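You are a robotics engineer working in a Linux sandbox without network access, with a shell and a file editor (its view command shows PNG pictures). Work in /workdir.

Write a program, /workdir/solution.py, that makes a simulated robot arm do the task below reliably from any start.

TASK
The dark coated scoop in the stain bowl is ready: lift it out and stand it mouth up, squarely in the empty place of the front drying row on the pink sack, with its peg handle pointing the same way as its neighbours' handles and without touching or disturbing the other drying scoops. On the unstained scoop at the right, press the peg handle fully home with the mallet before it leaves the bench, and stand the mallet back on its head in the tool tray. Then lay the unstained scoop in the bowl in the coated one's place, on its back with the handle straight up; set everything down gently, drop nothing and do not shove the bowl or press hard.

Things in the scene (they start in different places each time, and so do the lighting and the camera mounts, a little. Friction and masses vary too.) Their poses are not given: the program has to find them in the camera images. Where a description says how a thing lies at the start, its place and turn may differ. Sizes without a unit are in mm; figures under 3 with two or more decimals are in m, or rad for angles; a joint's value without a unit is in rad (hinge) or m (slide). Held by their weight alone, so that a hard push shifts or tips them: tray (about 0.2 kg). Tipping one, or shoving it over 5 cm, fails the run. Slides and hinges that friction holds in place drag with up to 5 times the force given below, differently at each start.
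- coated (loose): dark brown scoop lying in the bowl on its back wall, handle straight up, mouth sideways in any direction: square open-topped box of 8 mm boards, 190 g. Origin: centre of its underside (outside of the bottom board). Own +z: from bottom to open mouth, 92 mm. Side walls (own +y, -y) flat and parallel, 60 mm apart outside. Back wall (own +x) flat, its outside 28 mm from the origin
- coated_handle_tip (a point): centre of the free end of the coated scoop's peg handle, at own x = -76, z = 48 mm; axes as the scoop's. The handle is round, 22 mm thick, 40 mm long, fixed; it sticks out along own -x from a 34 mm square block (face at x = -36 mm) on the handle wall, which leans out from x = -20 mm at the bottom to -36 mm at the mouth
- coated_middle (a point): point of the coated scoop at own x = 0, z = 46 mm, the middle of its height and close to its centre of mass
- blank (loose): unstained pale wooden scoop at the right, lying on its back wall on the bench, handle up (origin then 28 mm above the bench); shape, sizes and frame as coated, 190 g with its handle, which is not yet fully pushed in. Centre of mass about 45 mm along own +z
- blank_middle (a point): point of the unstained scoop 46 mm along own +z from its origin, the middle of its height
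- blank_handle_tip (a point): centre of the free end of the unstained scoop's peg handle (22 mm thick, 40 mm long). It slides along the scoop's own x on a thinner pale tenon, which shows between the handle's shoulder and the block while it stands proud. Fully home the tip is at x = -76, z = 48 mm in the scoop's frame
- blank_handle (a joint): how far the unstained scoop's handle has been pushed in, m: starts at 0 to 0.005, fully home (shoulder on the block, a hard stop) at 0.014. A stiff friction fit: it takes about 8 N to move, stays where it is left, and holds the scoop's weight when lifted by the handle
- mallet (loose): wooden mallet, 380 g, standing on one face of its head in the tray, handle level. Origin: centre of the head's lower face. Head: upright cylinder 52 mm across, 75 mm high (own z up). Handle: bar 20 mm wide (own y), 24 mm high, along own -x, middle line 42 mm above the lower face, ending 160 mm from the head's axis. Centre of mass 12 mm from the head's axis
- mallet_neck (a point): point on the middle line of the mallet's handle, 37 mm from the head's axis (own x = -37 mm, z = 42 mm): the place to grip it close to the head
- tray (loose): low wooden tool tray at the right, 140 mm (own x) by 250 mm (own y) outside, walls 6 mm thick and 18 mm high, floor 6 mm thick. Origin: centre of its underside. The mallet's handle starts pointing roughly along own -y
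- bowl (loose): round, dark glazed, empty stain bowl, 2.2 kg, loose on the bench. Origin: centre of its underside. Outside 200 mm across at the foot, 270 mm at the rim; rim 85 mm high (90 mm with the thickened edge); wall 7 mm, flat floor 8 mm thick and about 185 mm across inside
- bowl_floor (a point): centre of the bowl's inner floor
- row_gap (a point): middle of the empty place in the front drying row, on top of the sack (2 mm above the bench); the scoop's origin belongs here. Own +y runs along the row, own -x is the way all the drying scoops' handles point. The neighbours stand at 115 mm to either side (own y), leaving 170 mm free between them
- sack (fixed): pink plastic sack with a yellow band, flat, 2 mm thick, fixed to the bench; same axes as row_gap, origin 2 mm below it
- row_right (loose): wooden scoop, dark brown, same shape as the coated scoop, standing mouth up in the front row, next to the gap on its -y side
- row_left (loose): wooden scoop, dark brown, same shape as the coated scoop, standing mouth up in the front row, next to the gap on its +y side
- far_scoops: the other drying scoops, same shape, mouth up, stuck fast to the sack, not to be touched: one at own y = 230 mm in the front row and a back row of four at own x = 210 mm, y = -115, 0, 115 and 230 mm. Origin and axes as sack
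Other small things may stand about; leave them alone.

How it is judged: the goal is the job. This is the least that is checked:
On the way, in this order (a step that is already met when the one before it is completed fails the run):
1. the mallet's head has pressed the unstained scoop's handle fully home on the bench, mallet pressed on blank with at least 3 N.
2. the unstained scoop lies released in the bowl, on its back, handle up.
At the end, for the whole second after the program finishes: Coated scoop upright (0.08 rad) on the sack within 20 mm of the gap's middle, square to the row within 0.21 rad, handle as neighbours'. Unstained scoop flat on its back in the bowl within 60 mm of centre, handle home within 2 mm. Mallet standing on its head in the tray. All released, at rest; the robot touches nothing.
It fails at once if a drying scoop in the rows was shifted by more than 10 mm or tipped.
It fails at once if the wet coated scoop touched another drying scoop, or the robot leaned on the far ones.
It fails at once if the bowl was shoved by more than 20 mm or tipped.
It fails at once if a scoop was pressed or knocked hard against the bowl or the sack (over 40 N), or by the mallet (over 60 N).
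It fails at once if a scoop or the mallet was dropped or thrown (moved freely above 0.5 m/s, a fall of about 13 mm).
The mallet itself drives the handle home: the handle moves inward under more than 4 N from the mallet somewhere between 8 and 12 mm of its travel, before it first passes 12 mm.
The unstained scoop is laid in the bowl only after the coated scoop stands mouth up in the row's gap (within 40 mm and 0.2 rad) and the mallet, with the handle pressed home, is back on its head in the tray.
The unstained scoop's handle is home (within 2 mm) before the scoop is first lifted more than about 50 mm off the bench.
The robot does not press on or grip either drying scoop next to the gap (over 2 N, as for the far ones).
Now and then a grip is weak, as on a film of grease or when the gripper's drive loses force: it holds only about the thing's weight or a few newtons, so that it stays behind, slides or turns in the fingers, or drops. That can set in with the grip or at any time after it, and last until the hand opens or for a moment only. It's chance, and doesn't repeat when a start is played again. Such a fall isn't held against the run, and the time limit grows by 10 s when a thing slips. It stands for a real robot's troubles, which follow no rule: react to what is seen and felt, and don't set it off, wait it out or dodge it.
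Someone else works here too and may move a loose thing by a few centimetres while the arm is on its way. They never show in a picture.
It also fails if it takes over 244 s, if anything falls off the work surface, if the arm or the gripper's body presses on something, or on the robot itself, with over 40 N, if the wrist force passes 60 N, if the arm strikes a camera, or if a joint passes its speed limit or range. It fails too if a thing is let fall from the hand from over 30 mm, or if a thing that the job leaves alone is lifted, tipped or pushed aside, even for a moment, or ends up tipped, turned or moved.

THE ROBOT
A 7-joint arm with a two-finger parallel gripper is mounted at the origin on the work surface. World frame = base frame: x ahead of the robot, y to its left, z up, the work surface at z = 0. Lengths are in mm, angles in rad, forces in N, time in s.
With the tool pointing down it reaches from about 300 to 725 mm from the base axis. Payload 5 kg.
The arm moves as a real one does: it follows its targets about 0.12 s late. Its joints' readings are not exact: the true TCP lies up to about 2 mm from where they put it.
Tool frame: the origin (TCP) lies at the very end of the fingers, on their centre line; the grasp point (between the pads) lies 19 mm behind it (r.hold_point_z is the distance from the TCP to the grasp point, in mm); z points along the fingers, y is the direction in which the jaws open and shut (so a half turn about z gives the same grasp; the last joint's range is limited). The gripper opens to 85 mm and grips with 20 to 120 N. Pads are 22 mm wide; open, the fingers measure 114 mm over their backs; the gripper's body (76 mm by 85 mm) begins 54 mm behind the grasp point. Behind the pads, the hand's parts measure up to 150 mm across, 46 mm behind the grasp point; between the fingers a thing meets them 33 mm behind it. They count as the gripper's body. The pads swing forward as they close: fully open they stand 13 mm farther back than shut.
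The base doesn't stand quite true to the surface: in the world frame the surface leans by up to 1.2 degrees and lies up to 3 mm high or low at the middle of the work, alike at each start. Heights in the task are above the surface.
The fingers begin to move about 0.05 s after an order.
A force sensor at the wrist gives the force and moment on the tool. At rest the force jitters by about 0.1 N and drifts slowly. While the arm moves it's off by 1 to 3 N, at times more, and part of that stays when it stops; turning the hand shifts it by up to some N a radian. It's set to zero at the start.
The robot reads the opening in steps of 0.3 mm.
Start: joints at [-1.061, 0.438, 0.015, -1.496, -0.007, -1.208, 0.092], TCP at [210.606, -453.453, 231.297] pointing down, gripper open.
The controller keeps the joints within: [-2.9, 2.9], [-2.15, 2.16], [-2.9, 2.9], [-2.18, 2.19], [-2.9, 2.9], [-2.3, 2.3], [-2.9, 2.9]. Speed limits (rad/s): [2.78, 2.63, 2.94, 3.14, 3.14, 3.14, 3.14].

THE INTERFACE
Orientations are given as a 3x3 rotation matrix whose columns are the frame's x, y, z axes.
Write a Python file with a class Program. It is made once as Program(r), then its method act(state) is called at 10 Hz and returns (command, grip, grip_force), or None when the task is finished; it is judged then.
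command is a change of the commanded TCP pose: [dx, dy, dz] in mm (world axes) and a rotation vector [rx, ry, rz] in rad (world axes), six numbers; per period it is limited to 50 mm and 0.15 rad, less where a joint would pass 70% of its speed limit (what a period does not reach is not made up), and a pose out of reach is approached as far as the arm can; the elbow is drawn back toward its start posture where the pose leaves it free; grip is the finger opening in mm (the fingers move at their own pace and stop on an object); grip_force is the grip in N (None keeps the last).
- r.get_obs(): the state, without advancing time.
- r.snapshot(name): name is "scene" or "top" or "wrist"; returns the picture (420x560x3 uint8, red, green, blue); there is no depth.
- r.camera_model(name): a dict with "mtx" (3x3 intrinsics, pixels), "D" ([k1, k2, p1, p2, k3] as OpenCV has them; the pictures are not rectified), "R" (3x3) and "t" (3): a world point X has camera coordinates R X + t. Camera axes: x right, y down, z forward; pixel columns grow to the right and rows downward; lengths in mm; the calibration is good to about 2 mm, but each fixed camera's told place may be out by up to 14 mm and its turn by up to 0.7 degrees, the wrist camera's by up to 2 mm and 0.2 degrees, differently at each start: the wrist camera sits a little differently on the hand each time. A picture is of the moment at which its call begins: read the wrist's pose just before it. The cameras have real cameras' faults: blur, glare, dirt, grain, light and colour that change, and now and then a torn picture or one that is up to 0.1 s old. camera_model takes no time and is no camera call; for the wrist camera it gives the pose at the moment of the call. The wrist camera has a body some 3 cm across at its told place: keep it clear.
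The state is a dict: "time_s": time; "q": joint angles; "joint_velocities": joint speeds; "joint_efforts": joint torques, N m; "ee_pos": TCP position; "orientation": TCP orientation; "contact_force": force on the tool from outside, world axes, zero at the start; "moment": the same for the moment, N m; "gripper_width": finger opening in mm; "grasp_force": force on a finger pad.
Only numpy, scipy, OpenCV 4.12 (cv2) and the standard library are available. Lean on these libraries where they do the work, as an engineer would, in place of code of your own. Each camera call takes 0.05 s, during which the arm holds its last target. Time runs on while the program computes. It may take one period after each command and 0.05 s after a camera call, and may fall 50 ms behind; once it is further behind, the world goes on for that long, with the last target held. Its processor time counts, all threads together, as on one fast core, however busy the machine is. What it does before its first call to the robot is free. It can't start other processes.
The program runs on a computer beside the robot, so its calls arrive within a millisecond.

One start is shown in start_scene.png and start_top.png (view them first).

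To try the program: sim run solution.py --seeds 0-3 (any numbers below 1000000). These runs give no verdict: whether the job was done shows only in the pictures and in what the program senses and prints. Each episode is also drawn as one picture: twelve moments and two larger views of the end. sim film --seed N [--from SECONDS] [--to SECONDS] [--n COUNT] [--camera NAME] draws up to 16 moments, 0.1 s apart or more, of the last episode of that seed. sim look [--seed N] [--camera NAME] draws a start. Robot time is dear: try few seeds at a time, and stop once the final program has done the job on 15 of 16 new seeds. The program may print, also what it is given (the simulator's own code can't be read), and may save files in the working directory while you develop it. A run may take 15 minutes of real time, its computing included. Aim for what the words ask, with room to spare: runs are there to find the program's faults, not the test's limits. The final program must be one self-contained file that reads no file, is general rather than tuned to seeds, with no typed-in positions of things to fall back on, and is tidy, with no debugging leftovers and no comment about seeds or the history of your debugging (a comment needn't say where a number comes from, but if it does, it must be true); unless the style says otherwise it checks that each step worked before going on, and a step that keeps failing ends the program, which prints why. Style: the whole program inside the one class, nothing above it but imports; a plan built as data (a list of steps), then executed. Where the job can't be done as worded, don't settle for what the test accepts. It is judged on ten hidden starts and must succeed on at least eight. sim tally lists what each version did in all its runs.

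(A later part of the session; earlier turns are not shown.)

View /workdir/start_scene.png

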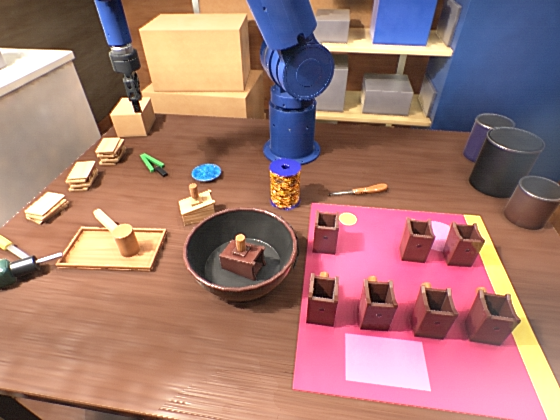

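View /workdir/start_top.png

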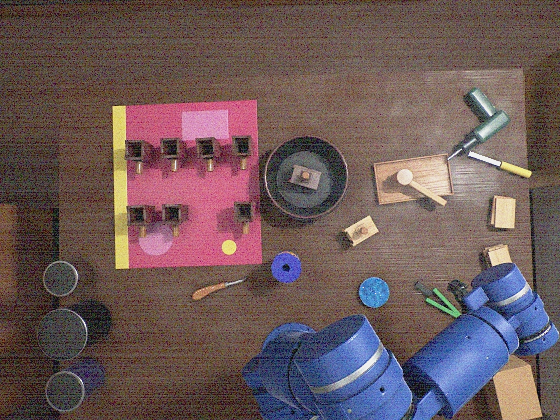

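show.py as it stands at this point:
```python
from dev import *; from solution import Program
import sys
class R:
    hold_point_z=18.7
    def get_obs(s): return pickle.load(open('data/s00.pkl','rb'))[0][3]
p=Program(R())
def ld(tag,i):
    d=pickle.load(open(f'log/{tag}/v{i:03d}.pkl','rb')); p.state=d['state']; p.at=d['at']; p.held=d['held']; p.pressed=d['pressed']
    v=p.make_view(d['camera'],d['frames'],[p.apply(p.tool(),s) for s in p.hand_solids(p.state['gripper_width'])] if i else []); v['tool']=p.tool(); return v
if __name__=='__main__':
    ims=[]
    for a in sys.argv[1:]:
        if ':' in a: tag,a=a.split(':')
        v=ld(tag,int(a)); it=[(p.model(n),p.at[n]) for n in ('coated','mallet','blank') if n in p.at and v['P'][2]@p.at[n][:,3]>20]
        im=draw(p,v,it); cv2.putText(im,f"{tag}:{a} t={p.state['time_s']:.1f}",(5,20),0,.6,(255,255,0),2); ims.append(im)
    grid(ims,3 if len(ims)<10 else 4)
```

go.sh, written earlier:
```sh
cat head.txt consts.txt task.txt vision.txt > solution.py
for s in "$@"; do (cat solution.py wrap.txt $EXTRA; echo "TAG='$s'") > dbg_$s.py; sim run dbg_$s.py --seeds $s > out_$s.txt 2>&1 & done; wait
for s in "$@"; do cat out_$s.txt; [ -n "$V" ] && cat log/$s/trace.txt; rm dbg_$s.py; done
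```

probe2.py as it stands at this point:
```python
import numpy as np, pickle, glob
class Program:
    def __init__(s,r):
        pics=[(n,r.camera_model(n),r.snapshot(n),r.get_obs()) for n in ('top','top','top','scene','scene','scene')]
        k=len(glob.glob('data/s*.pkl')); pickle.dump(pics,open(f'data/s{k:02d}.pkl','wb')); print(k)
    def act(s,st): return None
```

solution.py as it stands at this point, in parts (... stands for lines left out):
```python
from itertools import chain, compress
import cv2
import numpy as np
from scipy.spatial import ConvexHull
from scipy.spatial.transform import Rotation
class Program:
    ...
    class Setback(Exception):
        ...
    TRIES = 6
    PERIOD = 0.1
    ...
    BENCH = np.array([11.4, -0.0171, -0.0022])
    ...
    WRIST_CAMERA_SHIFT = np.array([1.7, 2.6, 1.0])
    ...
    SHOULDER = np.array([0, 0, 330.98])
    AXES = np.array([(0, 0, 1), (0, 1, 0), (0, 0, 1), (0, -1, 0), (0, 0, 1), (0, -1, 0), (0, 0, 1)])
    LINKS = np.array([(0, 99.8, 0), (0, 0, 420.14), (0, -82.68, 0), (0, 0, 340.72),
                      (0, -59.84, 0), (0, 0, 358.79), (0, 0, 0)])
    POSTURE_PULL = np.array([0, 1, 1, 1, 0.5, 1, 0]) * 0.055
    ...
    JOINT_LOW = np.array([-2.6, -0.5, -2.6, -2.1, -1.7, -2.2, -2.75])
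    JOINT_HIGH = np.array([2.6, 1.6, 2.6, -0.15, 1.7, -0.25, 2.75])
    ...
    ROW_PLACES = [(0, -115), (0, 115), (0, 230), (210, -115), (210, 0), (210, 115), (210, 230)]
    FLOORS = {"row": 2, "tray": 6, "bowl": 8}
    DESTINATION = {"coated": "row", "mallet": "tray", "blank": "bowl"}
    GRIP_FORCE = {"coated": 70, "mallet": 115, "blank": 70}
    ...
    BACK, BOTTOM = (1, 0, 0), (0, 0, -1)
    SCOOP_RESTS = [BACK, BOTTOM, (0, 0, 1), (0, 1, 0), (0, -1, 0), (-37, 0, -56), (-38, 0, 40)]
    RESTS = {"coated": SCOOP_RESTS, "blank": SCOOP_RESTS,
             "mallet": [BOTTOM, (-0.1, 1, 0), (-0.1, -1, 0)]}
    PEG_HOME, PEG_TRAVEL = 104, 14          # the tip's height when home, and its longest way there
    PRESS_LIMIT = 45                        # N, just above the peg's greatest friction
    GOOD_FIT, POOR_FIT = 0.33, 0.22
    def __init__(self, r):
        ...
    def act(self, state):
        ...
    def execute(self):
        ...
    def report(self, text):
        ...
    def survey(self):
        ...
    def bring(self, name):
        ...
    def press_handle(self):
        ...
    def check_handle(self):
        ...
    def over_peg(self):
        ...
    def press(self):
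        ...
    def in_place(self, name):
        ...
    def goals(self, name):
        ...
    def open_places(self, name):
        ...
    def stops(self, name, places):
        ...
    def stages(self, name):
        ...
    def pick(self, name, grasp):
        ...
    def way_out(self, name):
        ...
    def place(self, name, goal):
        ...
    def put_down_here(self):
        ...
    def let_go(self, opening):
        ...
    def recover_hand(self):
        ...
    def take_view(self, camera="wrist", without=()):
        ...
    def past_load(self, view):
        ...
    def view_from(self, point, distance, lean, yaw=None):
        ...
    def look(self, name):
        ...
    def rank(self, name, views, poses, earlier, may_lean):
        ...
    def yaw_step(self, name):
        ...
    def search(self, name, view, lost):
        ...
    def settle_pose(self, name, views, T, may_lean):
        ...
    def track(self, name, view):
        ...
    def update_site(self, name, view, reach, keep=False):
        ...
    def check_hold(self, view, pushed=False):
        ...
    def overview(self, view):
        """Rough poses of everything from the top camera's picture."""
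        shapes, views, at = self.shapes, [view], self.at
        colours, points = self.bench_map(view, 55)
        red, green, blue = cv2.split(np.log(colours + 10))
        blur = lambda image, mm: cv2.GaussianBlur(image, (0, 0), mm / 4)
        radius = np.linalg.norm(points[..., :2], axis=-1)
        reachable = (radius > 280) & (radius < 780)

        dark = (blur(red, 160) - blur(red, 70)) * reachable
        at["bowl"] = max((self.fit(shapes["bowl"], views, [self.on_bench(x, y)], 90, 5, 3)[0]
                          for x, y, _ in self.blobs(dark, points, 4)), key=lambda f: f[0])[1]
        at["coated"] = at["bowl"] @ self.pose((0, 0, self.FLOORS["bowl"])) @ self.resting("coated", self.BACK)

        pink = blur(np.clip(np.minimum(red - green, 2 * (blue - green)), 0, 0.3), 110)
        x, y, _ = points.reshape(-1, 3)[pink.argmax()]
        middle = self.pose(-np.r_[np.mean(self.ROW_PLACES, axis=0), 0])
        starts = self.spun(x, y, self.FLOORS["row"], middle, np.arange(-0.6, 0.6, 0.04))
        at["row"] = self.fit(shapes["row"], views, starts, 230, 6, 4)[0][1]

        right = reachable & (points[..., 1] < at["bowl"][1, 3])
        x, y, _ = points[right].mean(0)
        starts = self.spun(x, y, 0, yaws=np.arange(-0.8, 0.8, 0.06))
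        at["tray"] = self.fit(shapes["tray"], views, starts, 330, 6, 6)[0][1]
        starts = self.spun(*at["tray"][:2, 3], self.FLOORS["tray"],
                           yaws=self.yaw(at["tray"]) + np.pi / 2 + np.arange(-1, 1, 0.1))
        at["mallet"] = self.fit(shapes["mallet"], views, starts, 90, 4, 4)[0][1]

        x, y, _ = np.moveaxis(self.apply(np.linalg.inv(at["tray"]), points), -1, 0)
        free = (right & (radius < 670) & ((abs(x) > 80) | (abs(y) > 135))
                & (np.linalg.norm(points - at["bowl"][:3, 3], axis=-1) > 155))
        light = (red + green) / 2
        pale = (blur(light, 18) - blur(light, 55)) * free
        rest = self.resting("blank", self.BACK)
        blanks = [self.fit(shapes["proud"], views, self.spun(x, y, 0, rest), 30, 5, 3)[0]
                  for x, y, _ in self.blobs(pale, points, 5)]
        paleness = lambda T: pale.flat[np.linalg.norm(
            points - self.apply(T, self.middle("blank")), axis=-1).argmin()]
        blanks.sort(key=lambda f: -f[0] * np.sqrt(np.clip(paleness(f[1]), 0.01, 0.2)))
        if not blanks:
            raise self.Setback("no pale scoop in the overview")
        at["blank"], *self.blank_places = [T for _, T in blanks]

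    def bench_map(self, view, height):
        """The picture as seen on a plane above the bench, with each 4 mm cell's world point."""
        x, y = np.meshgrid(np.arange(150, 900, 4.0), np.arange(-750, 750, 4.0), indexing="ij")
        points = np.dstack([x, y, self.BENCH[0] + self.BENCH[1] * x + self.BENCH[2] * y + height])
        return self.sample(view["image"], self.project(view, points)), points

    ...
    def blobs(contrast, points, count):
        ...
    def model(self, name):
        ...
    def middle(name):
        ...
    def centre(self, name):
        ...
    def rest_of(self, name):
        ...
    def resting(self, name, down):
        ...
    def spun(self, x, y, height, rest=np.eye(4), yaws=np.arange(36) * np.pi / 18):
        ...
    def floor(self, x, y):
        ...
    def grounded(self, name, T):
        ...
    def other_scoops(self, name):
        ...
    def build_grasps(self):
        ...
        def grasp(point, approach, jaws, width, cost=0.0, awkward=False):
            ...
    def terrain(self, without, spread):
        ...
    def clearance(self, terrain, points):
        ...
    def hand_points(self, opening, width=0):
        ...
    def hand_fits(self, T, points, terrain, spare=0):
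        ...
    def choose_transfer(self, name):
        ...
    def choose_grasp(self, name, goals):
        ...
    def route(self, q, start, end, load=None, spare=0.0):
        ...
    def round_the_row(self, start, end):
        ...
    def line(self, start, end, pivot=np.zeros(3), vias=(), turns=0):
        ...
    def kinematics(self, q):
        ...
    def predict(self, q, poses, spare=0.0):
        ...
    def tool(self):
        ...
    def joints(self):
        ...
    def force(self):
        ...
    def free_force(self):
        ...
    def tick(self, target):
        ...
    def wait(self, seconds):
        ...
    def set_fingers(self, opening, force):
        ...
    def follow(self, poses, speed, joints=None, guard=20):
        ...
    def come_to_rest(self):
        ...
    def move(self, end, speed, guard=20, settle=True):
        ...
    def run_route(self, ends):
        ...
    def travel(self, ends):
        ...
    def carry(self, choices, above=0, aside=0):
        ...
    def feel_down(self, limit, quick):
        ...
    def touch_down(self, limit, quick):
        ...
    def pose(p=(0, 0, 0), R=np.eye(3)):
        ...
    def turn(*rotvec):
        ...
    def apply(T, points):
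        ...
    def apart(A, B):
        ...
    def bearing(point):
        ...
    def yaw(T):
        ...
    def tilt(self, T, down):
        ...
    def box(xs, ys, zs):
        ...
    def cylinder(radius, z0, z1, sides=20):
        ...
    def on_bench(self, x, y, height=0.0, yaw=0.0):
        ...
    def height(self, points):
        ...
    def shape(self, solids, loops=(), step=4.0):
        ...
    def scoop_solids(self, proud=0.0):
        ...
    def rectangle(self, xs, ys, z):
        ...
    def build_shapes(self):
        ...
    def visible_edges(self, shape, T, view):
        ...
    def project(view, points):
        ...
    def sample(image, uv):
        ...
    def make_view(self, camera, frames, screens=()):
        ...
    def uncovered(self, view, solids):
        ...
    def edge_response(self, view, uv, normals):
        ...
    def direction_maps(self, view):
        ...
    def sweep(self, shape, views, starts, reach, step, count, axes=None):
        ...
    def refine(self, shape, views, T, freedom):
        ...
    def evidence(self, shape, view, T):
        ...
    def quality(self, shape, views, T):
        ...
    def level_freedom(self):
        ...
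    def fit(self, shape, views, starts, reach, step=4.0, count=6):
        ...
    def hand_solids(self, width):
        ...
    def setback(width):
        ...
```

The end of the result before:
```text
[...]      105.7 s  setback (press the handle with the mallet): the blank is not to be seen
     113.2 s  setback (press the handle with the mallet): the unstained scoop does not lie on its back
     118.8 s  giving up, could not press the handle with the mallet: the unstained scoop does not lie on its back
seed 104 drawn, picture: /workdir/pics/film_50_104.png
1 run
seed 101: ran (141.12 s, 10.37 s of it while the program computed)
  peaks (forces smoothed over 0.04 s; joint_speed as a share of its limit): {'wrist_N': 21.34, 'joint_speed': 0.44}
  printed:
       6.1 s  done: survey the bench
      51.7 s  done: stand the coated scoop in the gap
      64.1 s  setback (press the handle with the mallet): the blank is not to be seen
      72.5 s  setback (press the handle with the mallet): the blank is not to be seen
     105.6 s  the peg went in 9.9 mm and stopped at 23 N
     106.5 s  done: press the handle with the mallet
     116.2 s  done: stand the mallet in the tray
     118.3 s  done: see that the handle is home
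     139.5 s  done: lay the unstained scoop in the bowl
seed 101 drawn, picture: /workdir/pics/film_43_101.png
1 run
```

```bash
cd /workdir && export OMP_NUM_THREADS=1 && cat > t11.py <<'E'
from show import *
ims=[]
for tag in '100 101 102 103 104 105 106 107 0'.split():
    v=ld(tag,0); ims.append(v['image'][...,::-1].astype(np.uint8))
grid(ims,3)
E
python3 t11.py
```

View /workdir/m.png

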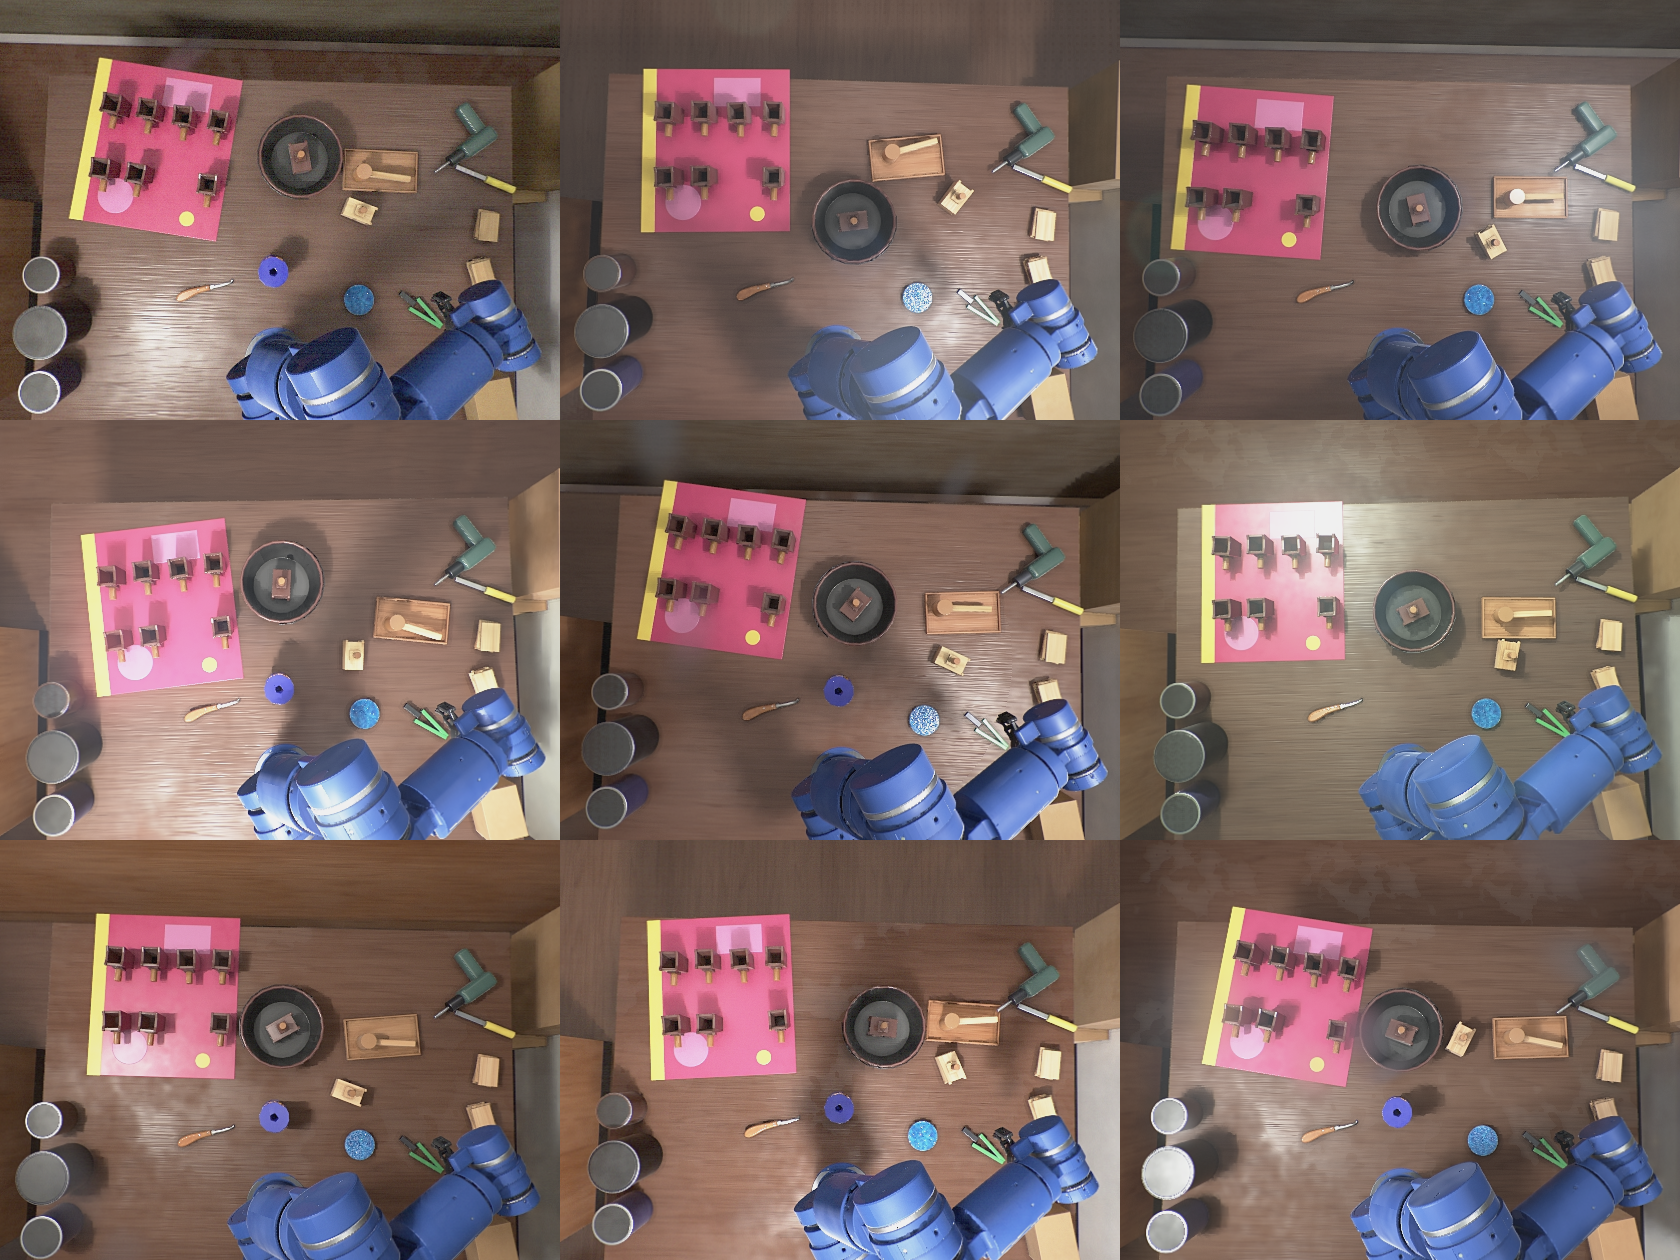

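```bash
cd /workdir && export OMP_NUM_THREADS=1 && cat > t11.py <<'E'
from show import *
def views():
    for k in range(20):
        d=pickle.load(open(f'data/s{k:02d}.pkl','rb')); yield f's{k}', p.make_view(d[0][1],[q[2] for q in d[:3]])
    for tag in '100 101 102 103 104 105 106 107'.split(): yield tag, ld(tag,0)
if __name__=='__main__':
  ims=[]
  for tag,v in views():
    c,pts=p.bench_map(v,55)
    y=np.minimum(c[...,0],c[...,1])-c[...,2]
    y=cv2.GaussianBlur(y,(0,0),4)
    im=np.clip(y*4+40,0,255).astype(np.uint8)[::-1,:200][:,::-1]
    im=np.hstack([cv2.cvtColor(im,cv2.COLOR_GRAY2BGR),c[::-1,:200,::-1][:,::-1].astype(np.uint8)])
    cv2.putText(im,tag,(5,20),0,.6,(255,255,0),2); ims.append(im)
  grid(ims,4)
E
python3 t11.py
```

View /workdir/m.png

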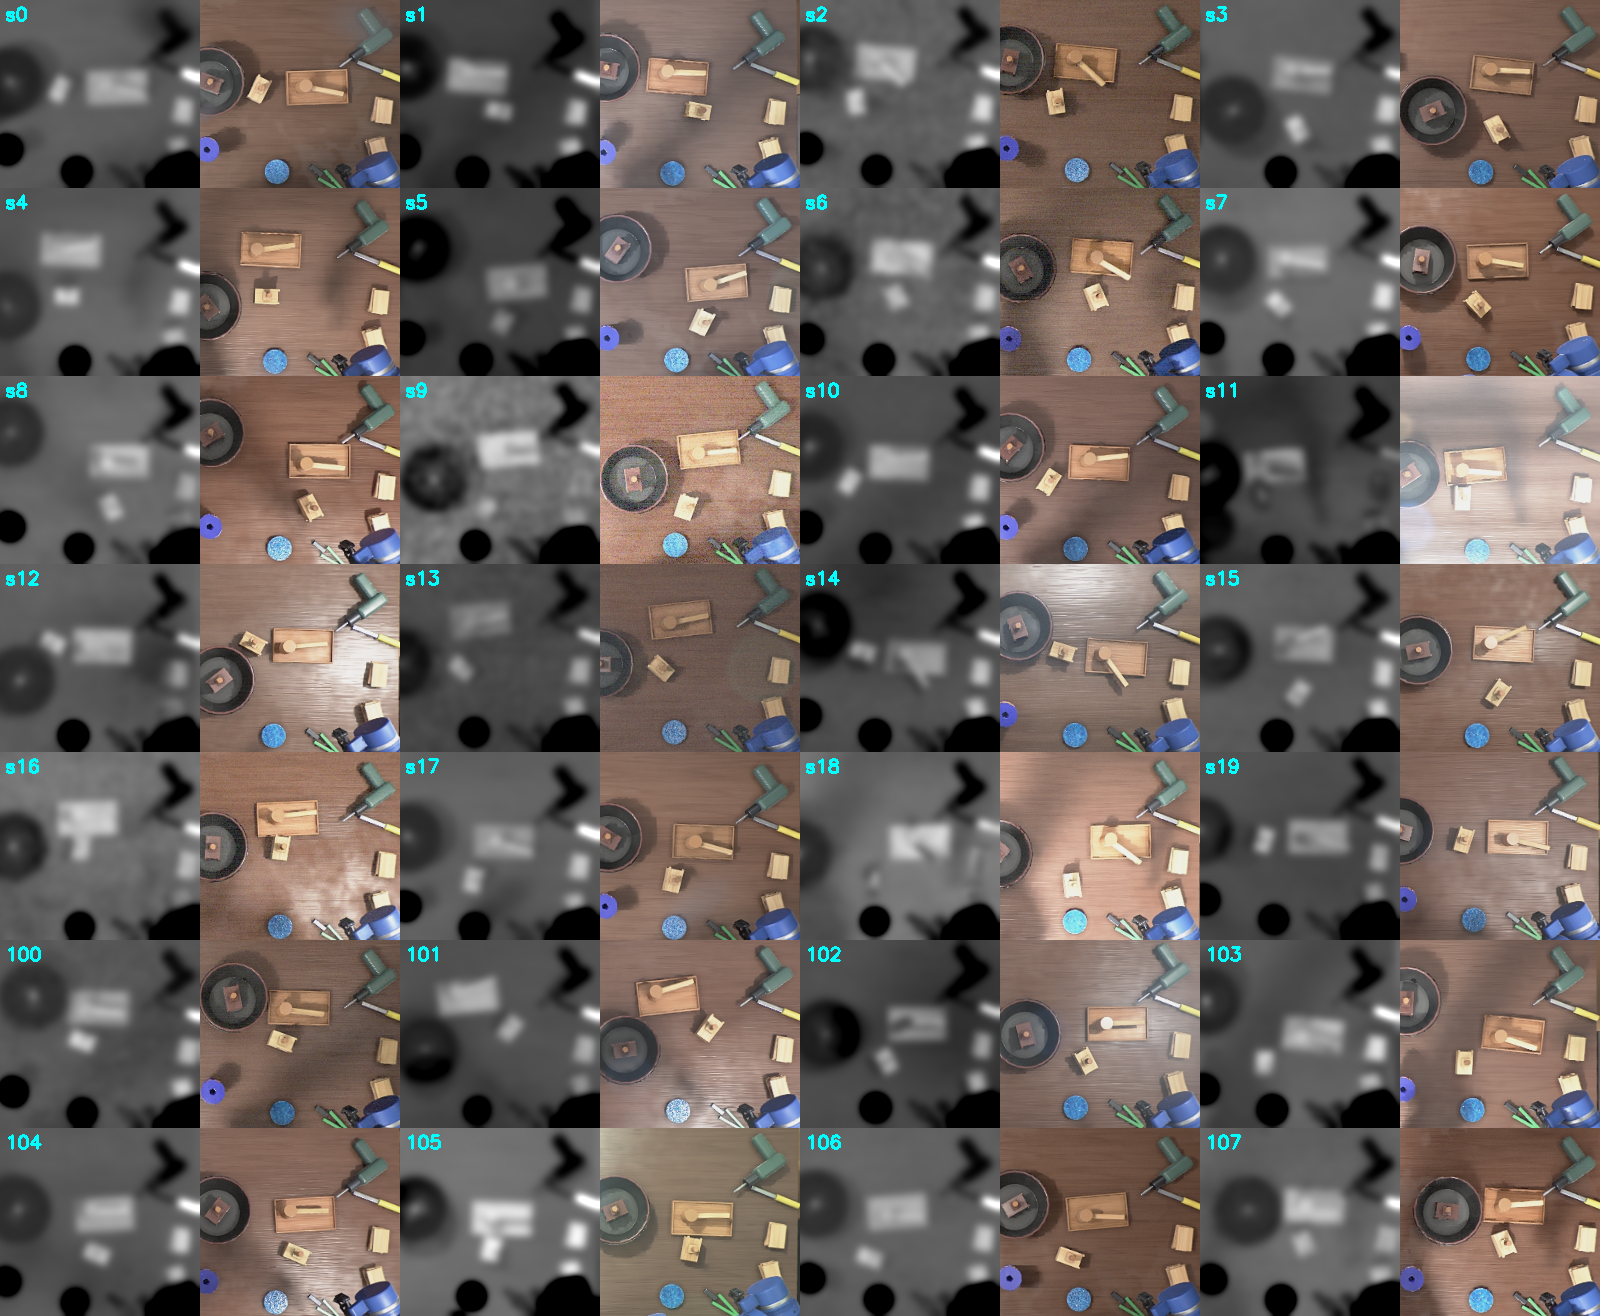

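```bash
cd /workdir && export OMP_NUM_THREADS=1 && cat > t12.py <<'E'
from t11 import *
ims=[]
for tag,v in views():
    p.overview(v); at=p.at
    colours,points=p.bench_map(v,55); radius=np.linalg.norm(points[...,:2],axis=-1)
    right=(radius>280)&(radius<780)&(points[...,1]<at['bowl'][1,3])
    x, y, _ = np.moveaxis(p.apply(np.linalg.inv(at["tray"]), points), -1, 0)
    free=(right & (radius < 700) & ((abs(x) > 80) | (abs(y) > 135)) & (np.linalg.norm(points - at["bowl"][:3, 3], axis=-1) > 155))
    r,g,b=cv2.split(colours)
    light=cv2.GaussianBlur(np.log(np.maximum(2*np.minimum(r,g)-b,0)+30),(0,0),2)
    top=cv2.morphologyEx(light,cv2.MORPH_TOPHAT,cv2.getStructuringElement(cv2.MORPH_ELLIPSE,(25,25)))
    pale=cv2.GaussianBlur(top,(0,0),4)*free
    rest=p.resting('blank',p.BACK); t=time.time()
    B=p.blobs(pale,points,6)
    bl=[p.fit(p.shapes['proud'],[v],p.spun(x,y,0,rest),30,5,3)[0] for x,y,_ in B]
    pal=lambda T: pale.flat[np.linalg.norm(points-p.apply(T,p.middle('blank')),axis=-1).argmin()]
    o=sorted(range(len(bl)),key=lambda i:-bl[i][0]*np.sqrt(max(pal(bl[i][1]),.01)))
    print(tag,round(time.time()-t,1),[(i,*p.apply(bl[i][1],p.middle('blank'))[:2].astype(int).tolist(),round(bl[i][0],2),round(float(pal(bl[i][1])),2)) for i in o[:3]])
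    im=np.clip(pale*500,0,255).astype(np.uint8)[::-1,:200][:,::-1]
    c=cv2.resize(draw(p,v,[(p.shapes['proud'],bl[o[0]][1])],(bl[o[0]][1][:3,3],200),3),(200,188))
    im=np.hstack([cv2.cvtColor(im,cv2.COLOR_GRAY2BGR),c])
    cv2.putText(im,tag,(5,20),0,.6,(255,255,0),2); ims.append(im)
grid(ims,4)
E
python3 t12.py
```

View /workdir/m.png

```text
s0 0.6 [(1, 541, -190, 0.53, 0.71), (0, 135, -654, 0.28, 0.67), (2, 120, -290, 0.28, 0.2)]
s1 0.6 [(2, 457, -346, 0.42, 0.44), (0, 123, -664, 0.27, 1.01), (5, 172, -482, 0.29, 0.16)]
s2 0.7 [(0, 490, -176, 0.53, 0.61), (1, 152, -649, 0.25, 0.34), (2, 121, -287, 0.23, 0.19)]
s3 0.6 [(1, 384, -341, 0.5, 0.64), (0, 118, -659, 0.27, 0.47), (2, 119, -294, 0.22, 0.49)]
s4 0.7 [(3, 465, -219, 0.51, 0.32), (0, 145, -665, 0.24, 1.21), (1, 117, -277, 0.26, 0.45)]
s5 0.5 [(1, 359, -364, 0.44, 0.52), (0, 132, -652, 0.28, 0.83), (2, 120, -283, 0.24, 0.2)]
s6 0.5 [(2, 466, -340, 0.46, 0.41), (1, 134, -683, 0.25, 0.73), (0, 124, -300, 0.26, 0.32)]
s7 0.6 [(2, 434, -267, 0.49, 0.47), (1, 156, -664, 0.29, 0.31), (0, 129, -300, 0.23, 0.21)]
s8 0.4 [(4, 374, -396, 0.39, 0.29), (2, 374, -396, 0.39, 0.29), (0, 145, -646, 0.21, 0.48)]
s9 0.6 [(1, 372, -297, 0.42, 0.49), (0, 170, -669, 0.25, 0.87), (2, 119, -275, 0.25, 0.28)]
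s10 0.7 [(1, 477, -150, 0.52, 0.53), (0, 139, -642, 0.27, 0.66), (3, 119, -280, 0.26, 0.3)]
s11 0.5 [(0, 118, -648, 0.25, 0.41), (5, 408, -205, 0.45, 0.12), (1, 120, -290, 0.2, 0.2)]
s12 0.7 [(3, 585, -164, 0.46, 0.29), (0, 153, -608, 0.25, 0.6), (2, 124, -278, 0.24, 0.36)]
s13 0.4 [(1, 482, -198, 0.49, 0.46), (0, 138, -645, 0.27, 0.71), (3, 120, -279, 0.21, 0.13)]
s14 0.6 [(3, 549, -205, 0.5, 0.32), (2, 550, -204, 0.5, 0.32), (1, 120, -278, 0.22, 0.41)]
s15 0.4 [(0, 153, -676, 0.29, 1.05), (2, 382, -345, 0.42, 0.32), (1, 119, -284, 0.25, 0.45)]
s16 0.5 [(3, 514, -277, 0.45, 0.31), (0, 154, -633, 0.26, 0.55), (1, 124, -682, 0.24, 0.56)]
s17 0.6 [(2, 384, -246, 0.44, 0.39), (0, 118, -663, 0.27, 0.51), (1, 290, -634, 0.26, 0.45)]
s18 0.7 [(0, 124, -647, 0.32, 1.04), (5, 369, -242, 0.46, 0.21), (1, 120, -275, 0.26, 0.38)]
s19 0.7 [(1, 546, -209, 0.5, 0.39), (2, 546, -210, 0.5, 0.39), (0, 180, -665, 0.24, 0.65)]
100 0.7 [(0, 494, -279, 0.54, 0.57), (5, 166, -523, 0.32, 0.14), (2, 120, -306, 0.21, 0.3)]
101 0.7 [(1, 544, -394, 0.36, 0.4), (0, 119, -661, 0.22, 0.47), (5, 251, -418, 0.18, 0.11)]
102 0.6 [(2, 413, -300, 0.46, 0.26), (3, 413, -300, 0.46, 0.26), (0, 120, -648, 0.29, 0.5)]
103 0.4 [(3, 407, -212, 0.49, 0.49), (0, 144, -648, 0.28, 0.77), (2, 315, -623, 0.26, 0.6)]
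104 0.7 [(0, 123, -662, 0.26, 0.7), (4, 396, -341, 0.46, 0.18), (3, 396, -341, 0.46, 0.18)]
105 0.7 [(2, 413, -320, 0.43, 0.46), (0, 186, -648, 0.26, 0.77), (1, 131, -262, 0.23, 0.39)]
106 0.7 [(2, 381, -230, 0.56, 0.52), (0, 126, -664, 0.3, 0.77), (1, 121, -296, 0.24, 0.31)]
107 0.6 [(2, 439, -371, 0.41, 0.41), (1, 120, -310, 0.25, 0.32), (5, 500, -292, 0.22, 0.19)]
```

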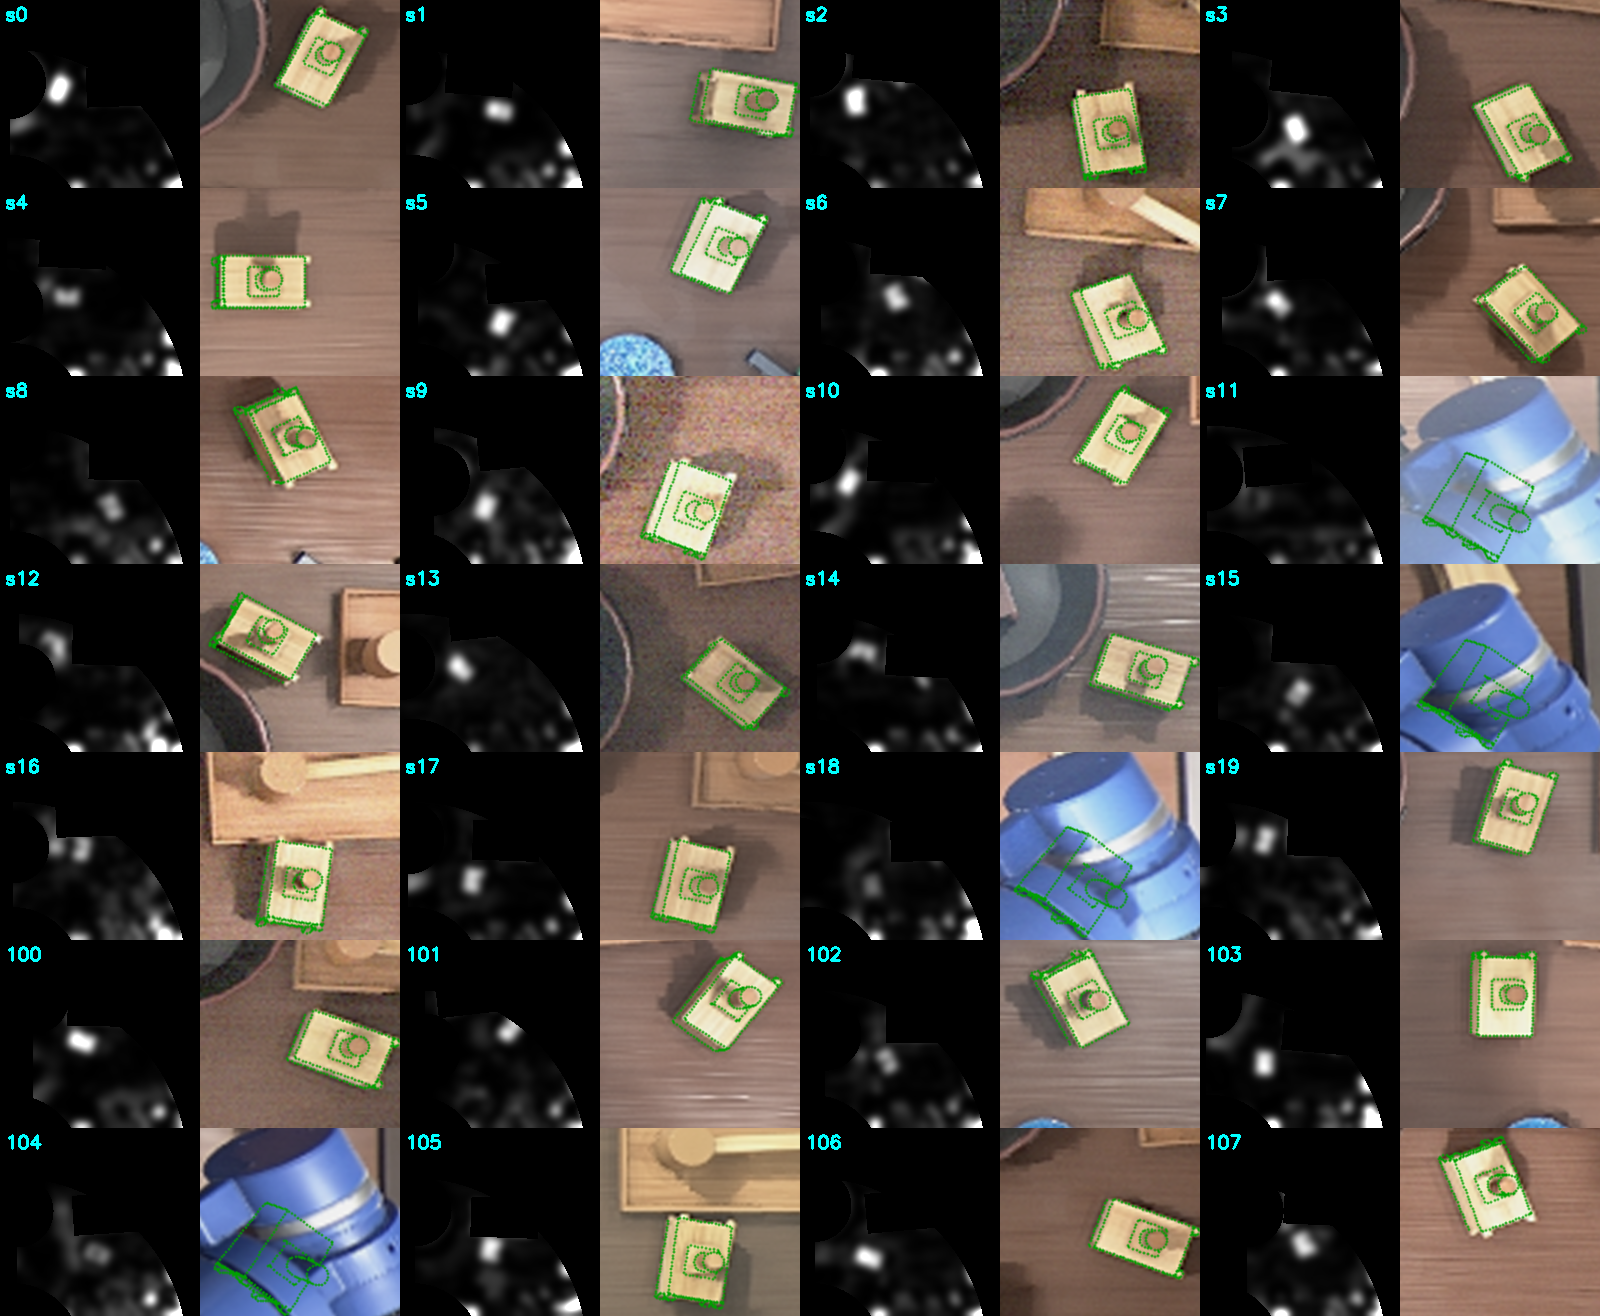

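```bash
cd /workdir && export OMP_NUM_THREADS=1 && cat > pa.py <<'E'
s=open('task.txt').read()
a=s.index('        x, y, _ = np.moveaxis(self.apply(np.linalg.inv(at["tray"]), points), -1, 0)')
b=s.index('    def bench_map')
s=s[:a]+'''        # Pale spots beside the bowl, the tray and the arm; their edges tell which is the scoop.
        x, y, _ = np.moveaxis(self.apply(np.linalg.inv(at["tray"]), points), -1, 0)
        free = (right & (radius < 710) & ((abs(x) > 80) | (abs(y) > 135))
                & (np.linalg.norm(points - at["bowl"][:3, 3], axis=-1) > 155)
                & (np.arctan2(points[..., 1], points[..., 0]) > self.bearing(view["tool"][:3, 3]) + 0.1))
        light = blur(2 * np.minimum(red, green) - blue, 8)
        disc = cv2.getStructuringElement(cv2.MORPH_ELLIPSE, (25, 25))
        pale = blur(cv2.morphologyEx(light, cv2.MORPH_TOPHAT, disc), 16) * free
        rest = self.resting("blank", self.BACK)
        blanks = [self.fit(shapes["proud"], views, self.spun(x, y, 0, rest), 35, 5, 3)[0]
                  for x, y, _ in self.blobs(pale, points, 12)]
        blanks = [T for quality, T in sorted(blanks, key=lambda f: -f[0]) if quality > self.POOR_FIT]
        if not blanks:
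            raise self.Setback("no pale scoop in the overview")
        at["blank"], *self.blank_places = blanks

'''+s[b:]
open('task.txt','w').write(s)
E
python3 pa.py; bash go.sh; cat > t12.py <<'E'
from t11 import *
ims=[]
ob=p.blobs
def bb(c,pts,n):
    global B,C
    B=ob(c,pts,n); C=c; return B
p.blobs=bb
for tag,v in views():
    v['tool']=p.pose((210,-453,231)); t=time.time(); p.overview(v); at=p.at
    c=p.centre('blank')
    print(tag,round(time.time()-t,1),'rank',np.linalg.norm(B-c,axis=1).argmin(),round(np.linalg.norm((B-c)[:,:2],axis=1).min()),[(*p.apply(T,p.middle('blank'))[:2].astype(int).tolist(),round(p.quality(p.shapes['proud'],[v],T),2)) for T in ([at['blank']]+p.blank_places)[:4]])
E
python3 t12.py
```

```text
s0 2.4 rank 0 6 [(541, -190, 0.53), (514, -494, 0.39), (512, -444, 0.38), (508, -341, 0.32)]
s1 3.1 rank 0 17 [(457, -346, 0.42), (620, -175, 0.36), (561, -184, 0.34), (370, -617, 0.23)]
s2 2.5 rank 0 19 [(490, -176, 0.53), (324, -644, 0.3), (123, -286, 0.24), (674, -147, 0.23)]
s3 2.7 rank 0 13 [(384, -341, 0.5), (571, -284, 0.37), (571, -284, 0.36), (556, -427, 0.34)]
s4 3.3 rank 0 18 [(465, -219, 0.52), (636, -146, 0.37), (612, -307, 0.34), (615, -250, 0.34)]
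s5 2.3 rank 0 10 [(359, -364, 0.44), (489, -493, 0.39), (482, -418, 0.38), (117, -284, 0.24)]
s6 2.4 rank 1 16 [(466, -339, 0.46), (589, -288, 0.31), (122, -302, 0.27)]
s7 2.2 rank 0 20 [(434, -267, 0.49), (583, -252, 0.31), (324, -646, 0.3), (354, -58, 0.24)]
s8 2.2 rank 1 19 [(374, -396, 0.39), (374, -396, 0.39), (519, -422, 0.37), (519, -493, 0.37)]
s9 3.0 rank 0 5 [(371, -298, 0.42), (323, -639, 0.28), (119, -275, 0.25), (527, -247, 0.23)]
s10 3.3 rank 0 14 [(477, -150, 0.52), (511, -418, 0.33), (576, -258, 0.26), (116, -282, 0.26)]
s11 2.5 rank 2 2 [(408, -205, 0.45), (568, -148, 0.27), (508, -520, 0.27), (270, -363, 0.26)]
s12 2.3 rank 1 29 [(585, -164, 0.46), (538, -297, 0.33), (328, -533, 0.3), (391, -592, 0.27)]
s13 2.0 rank 0 20 [(482, -198, 0.49), (647, -345, 0.33), (644, -316, 0.32), (384, -639, 0.23)]
s14 2.2 rank 1 21 [(549, -205, 0.5), (550, -204, 0.5), (492, -3, 0.29), (671, -200, 0.28)]
s15 3.2 rank 1 24 [(382, -345, 0.42), (546, -297, 0.38), (539, -430, 0.35), (583, -202, 0.26)]
s16 2.5 rank 0 21 [(514, -277, 0.45), (598, -365, 0.28), (556, -161, 0.24), (323, -366, 0.23)]
s17 2.0 rank 0 18 [(384, -246, 0.44), (500, -435, 0.32), (502, -408, 0.31), (591, -213, 0.29)]
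s18 1.9 rank 1 7 [(368, -243, 0.45), (499, -371, 0.33), (114, -277, 0.27), (312, -510, 0.24)]
s19 2.2 rank 0 21 [(546, -209, 0.5), (546, -210, 0.5), (523, -356, 0.34), (540, -336, 0.33)]
100 3.1 rank 0 18 [(494, -279, 0.54), (590, -420, 0.35), (591, -421, 0.33), (608, -254, 0.28)]
101 3.0 rank 6 39 [(643, -138, 0.39), (643, -137, 0.37), (544, -394, 0.36), (628, -156, 0.36)]
102 2.0 rank 2 20 [(413, -300, 0.46), (413, -300, 0.47), (528, -443, 0.38), (542, -331, 0.33)]
103 2.4 rank 1 11 [(407, -212, 0.49), (491, -331, 0.32), (134, -275, 0.25), (476, -477, 0.25)]
104 3.1 rank 0 23 [(396, -341, 0.46), (396, -341, 0.45), (574, -198, 0.28), (301, -442, 0.27)]
105 3.2 rank 0 14 [(413, -320, 0.43), (518, -271, 0.35), (497, -430, 0.33), (328, -620, 0.32)]
106 3.2 rank 0 21 [(381, -230, 0.56), (532, -415, 0.39), (533, -253, 0.31), (301, 13, 0.27)]
107 3.2 rank 0 19 [(439, -371, 0.41), (554, -332, 0.28), (612, -318, 0.23)]
```

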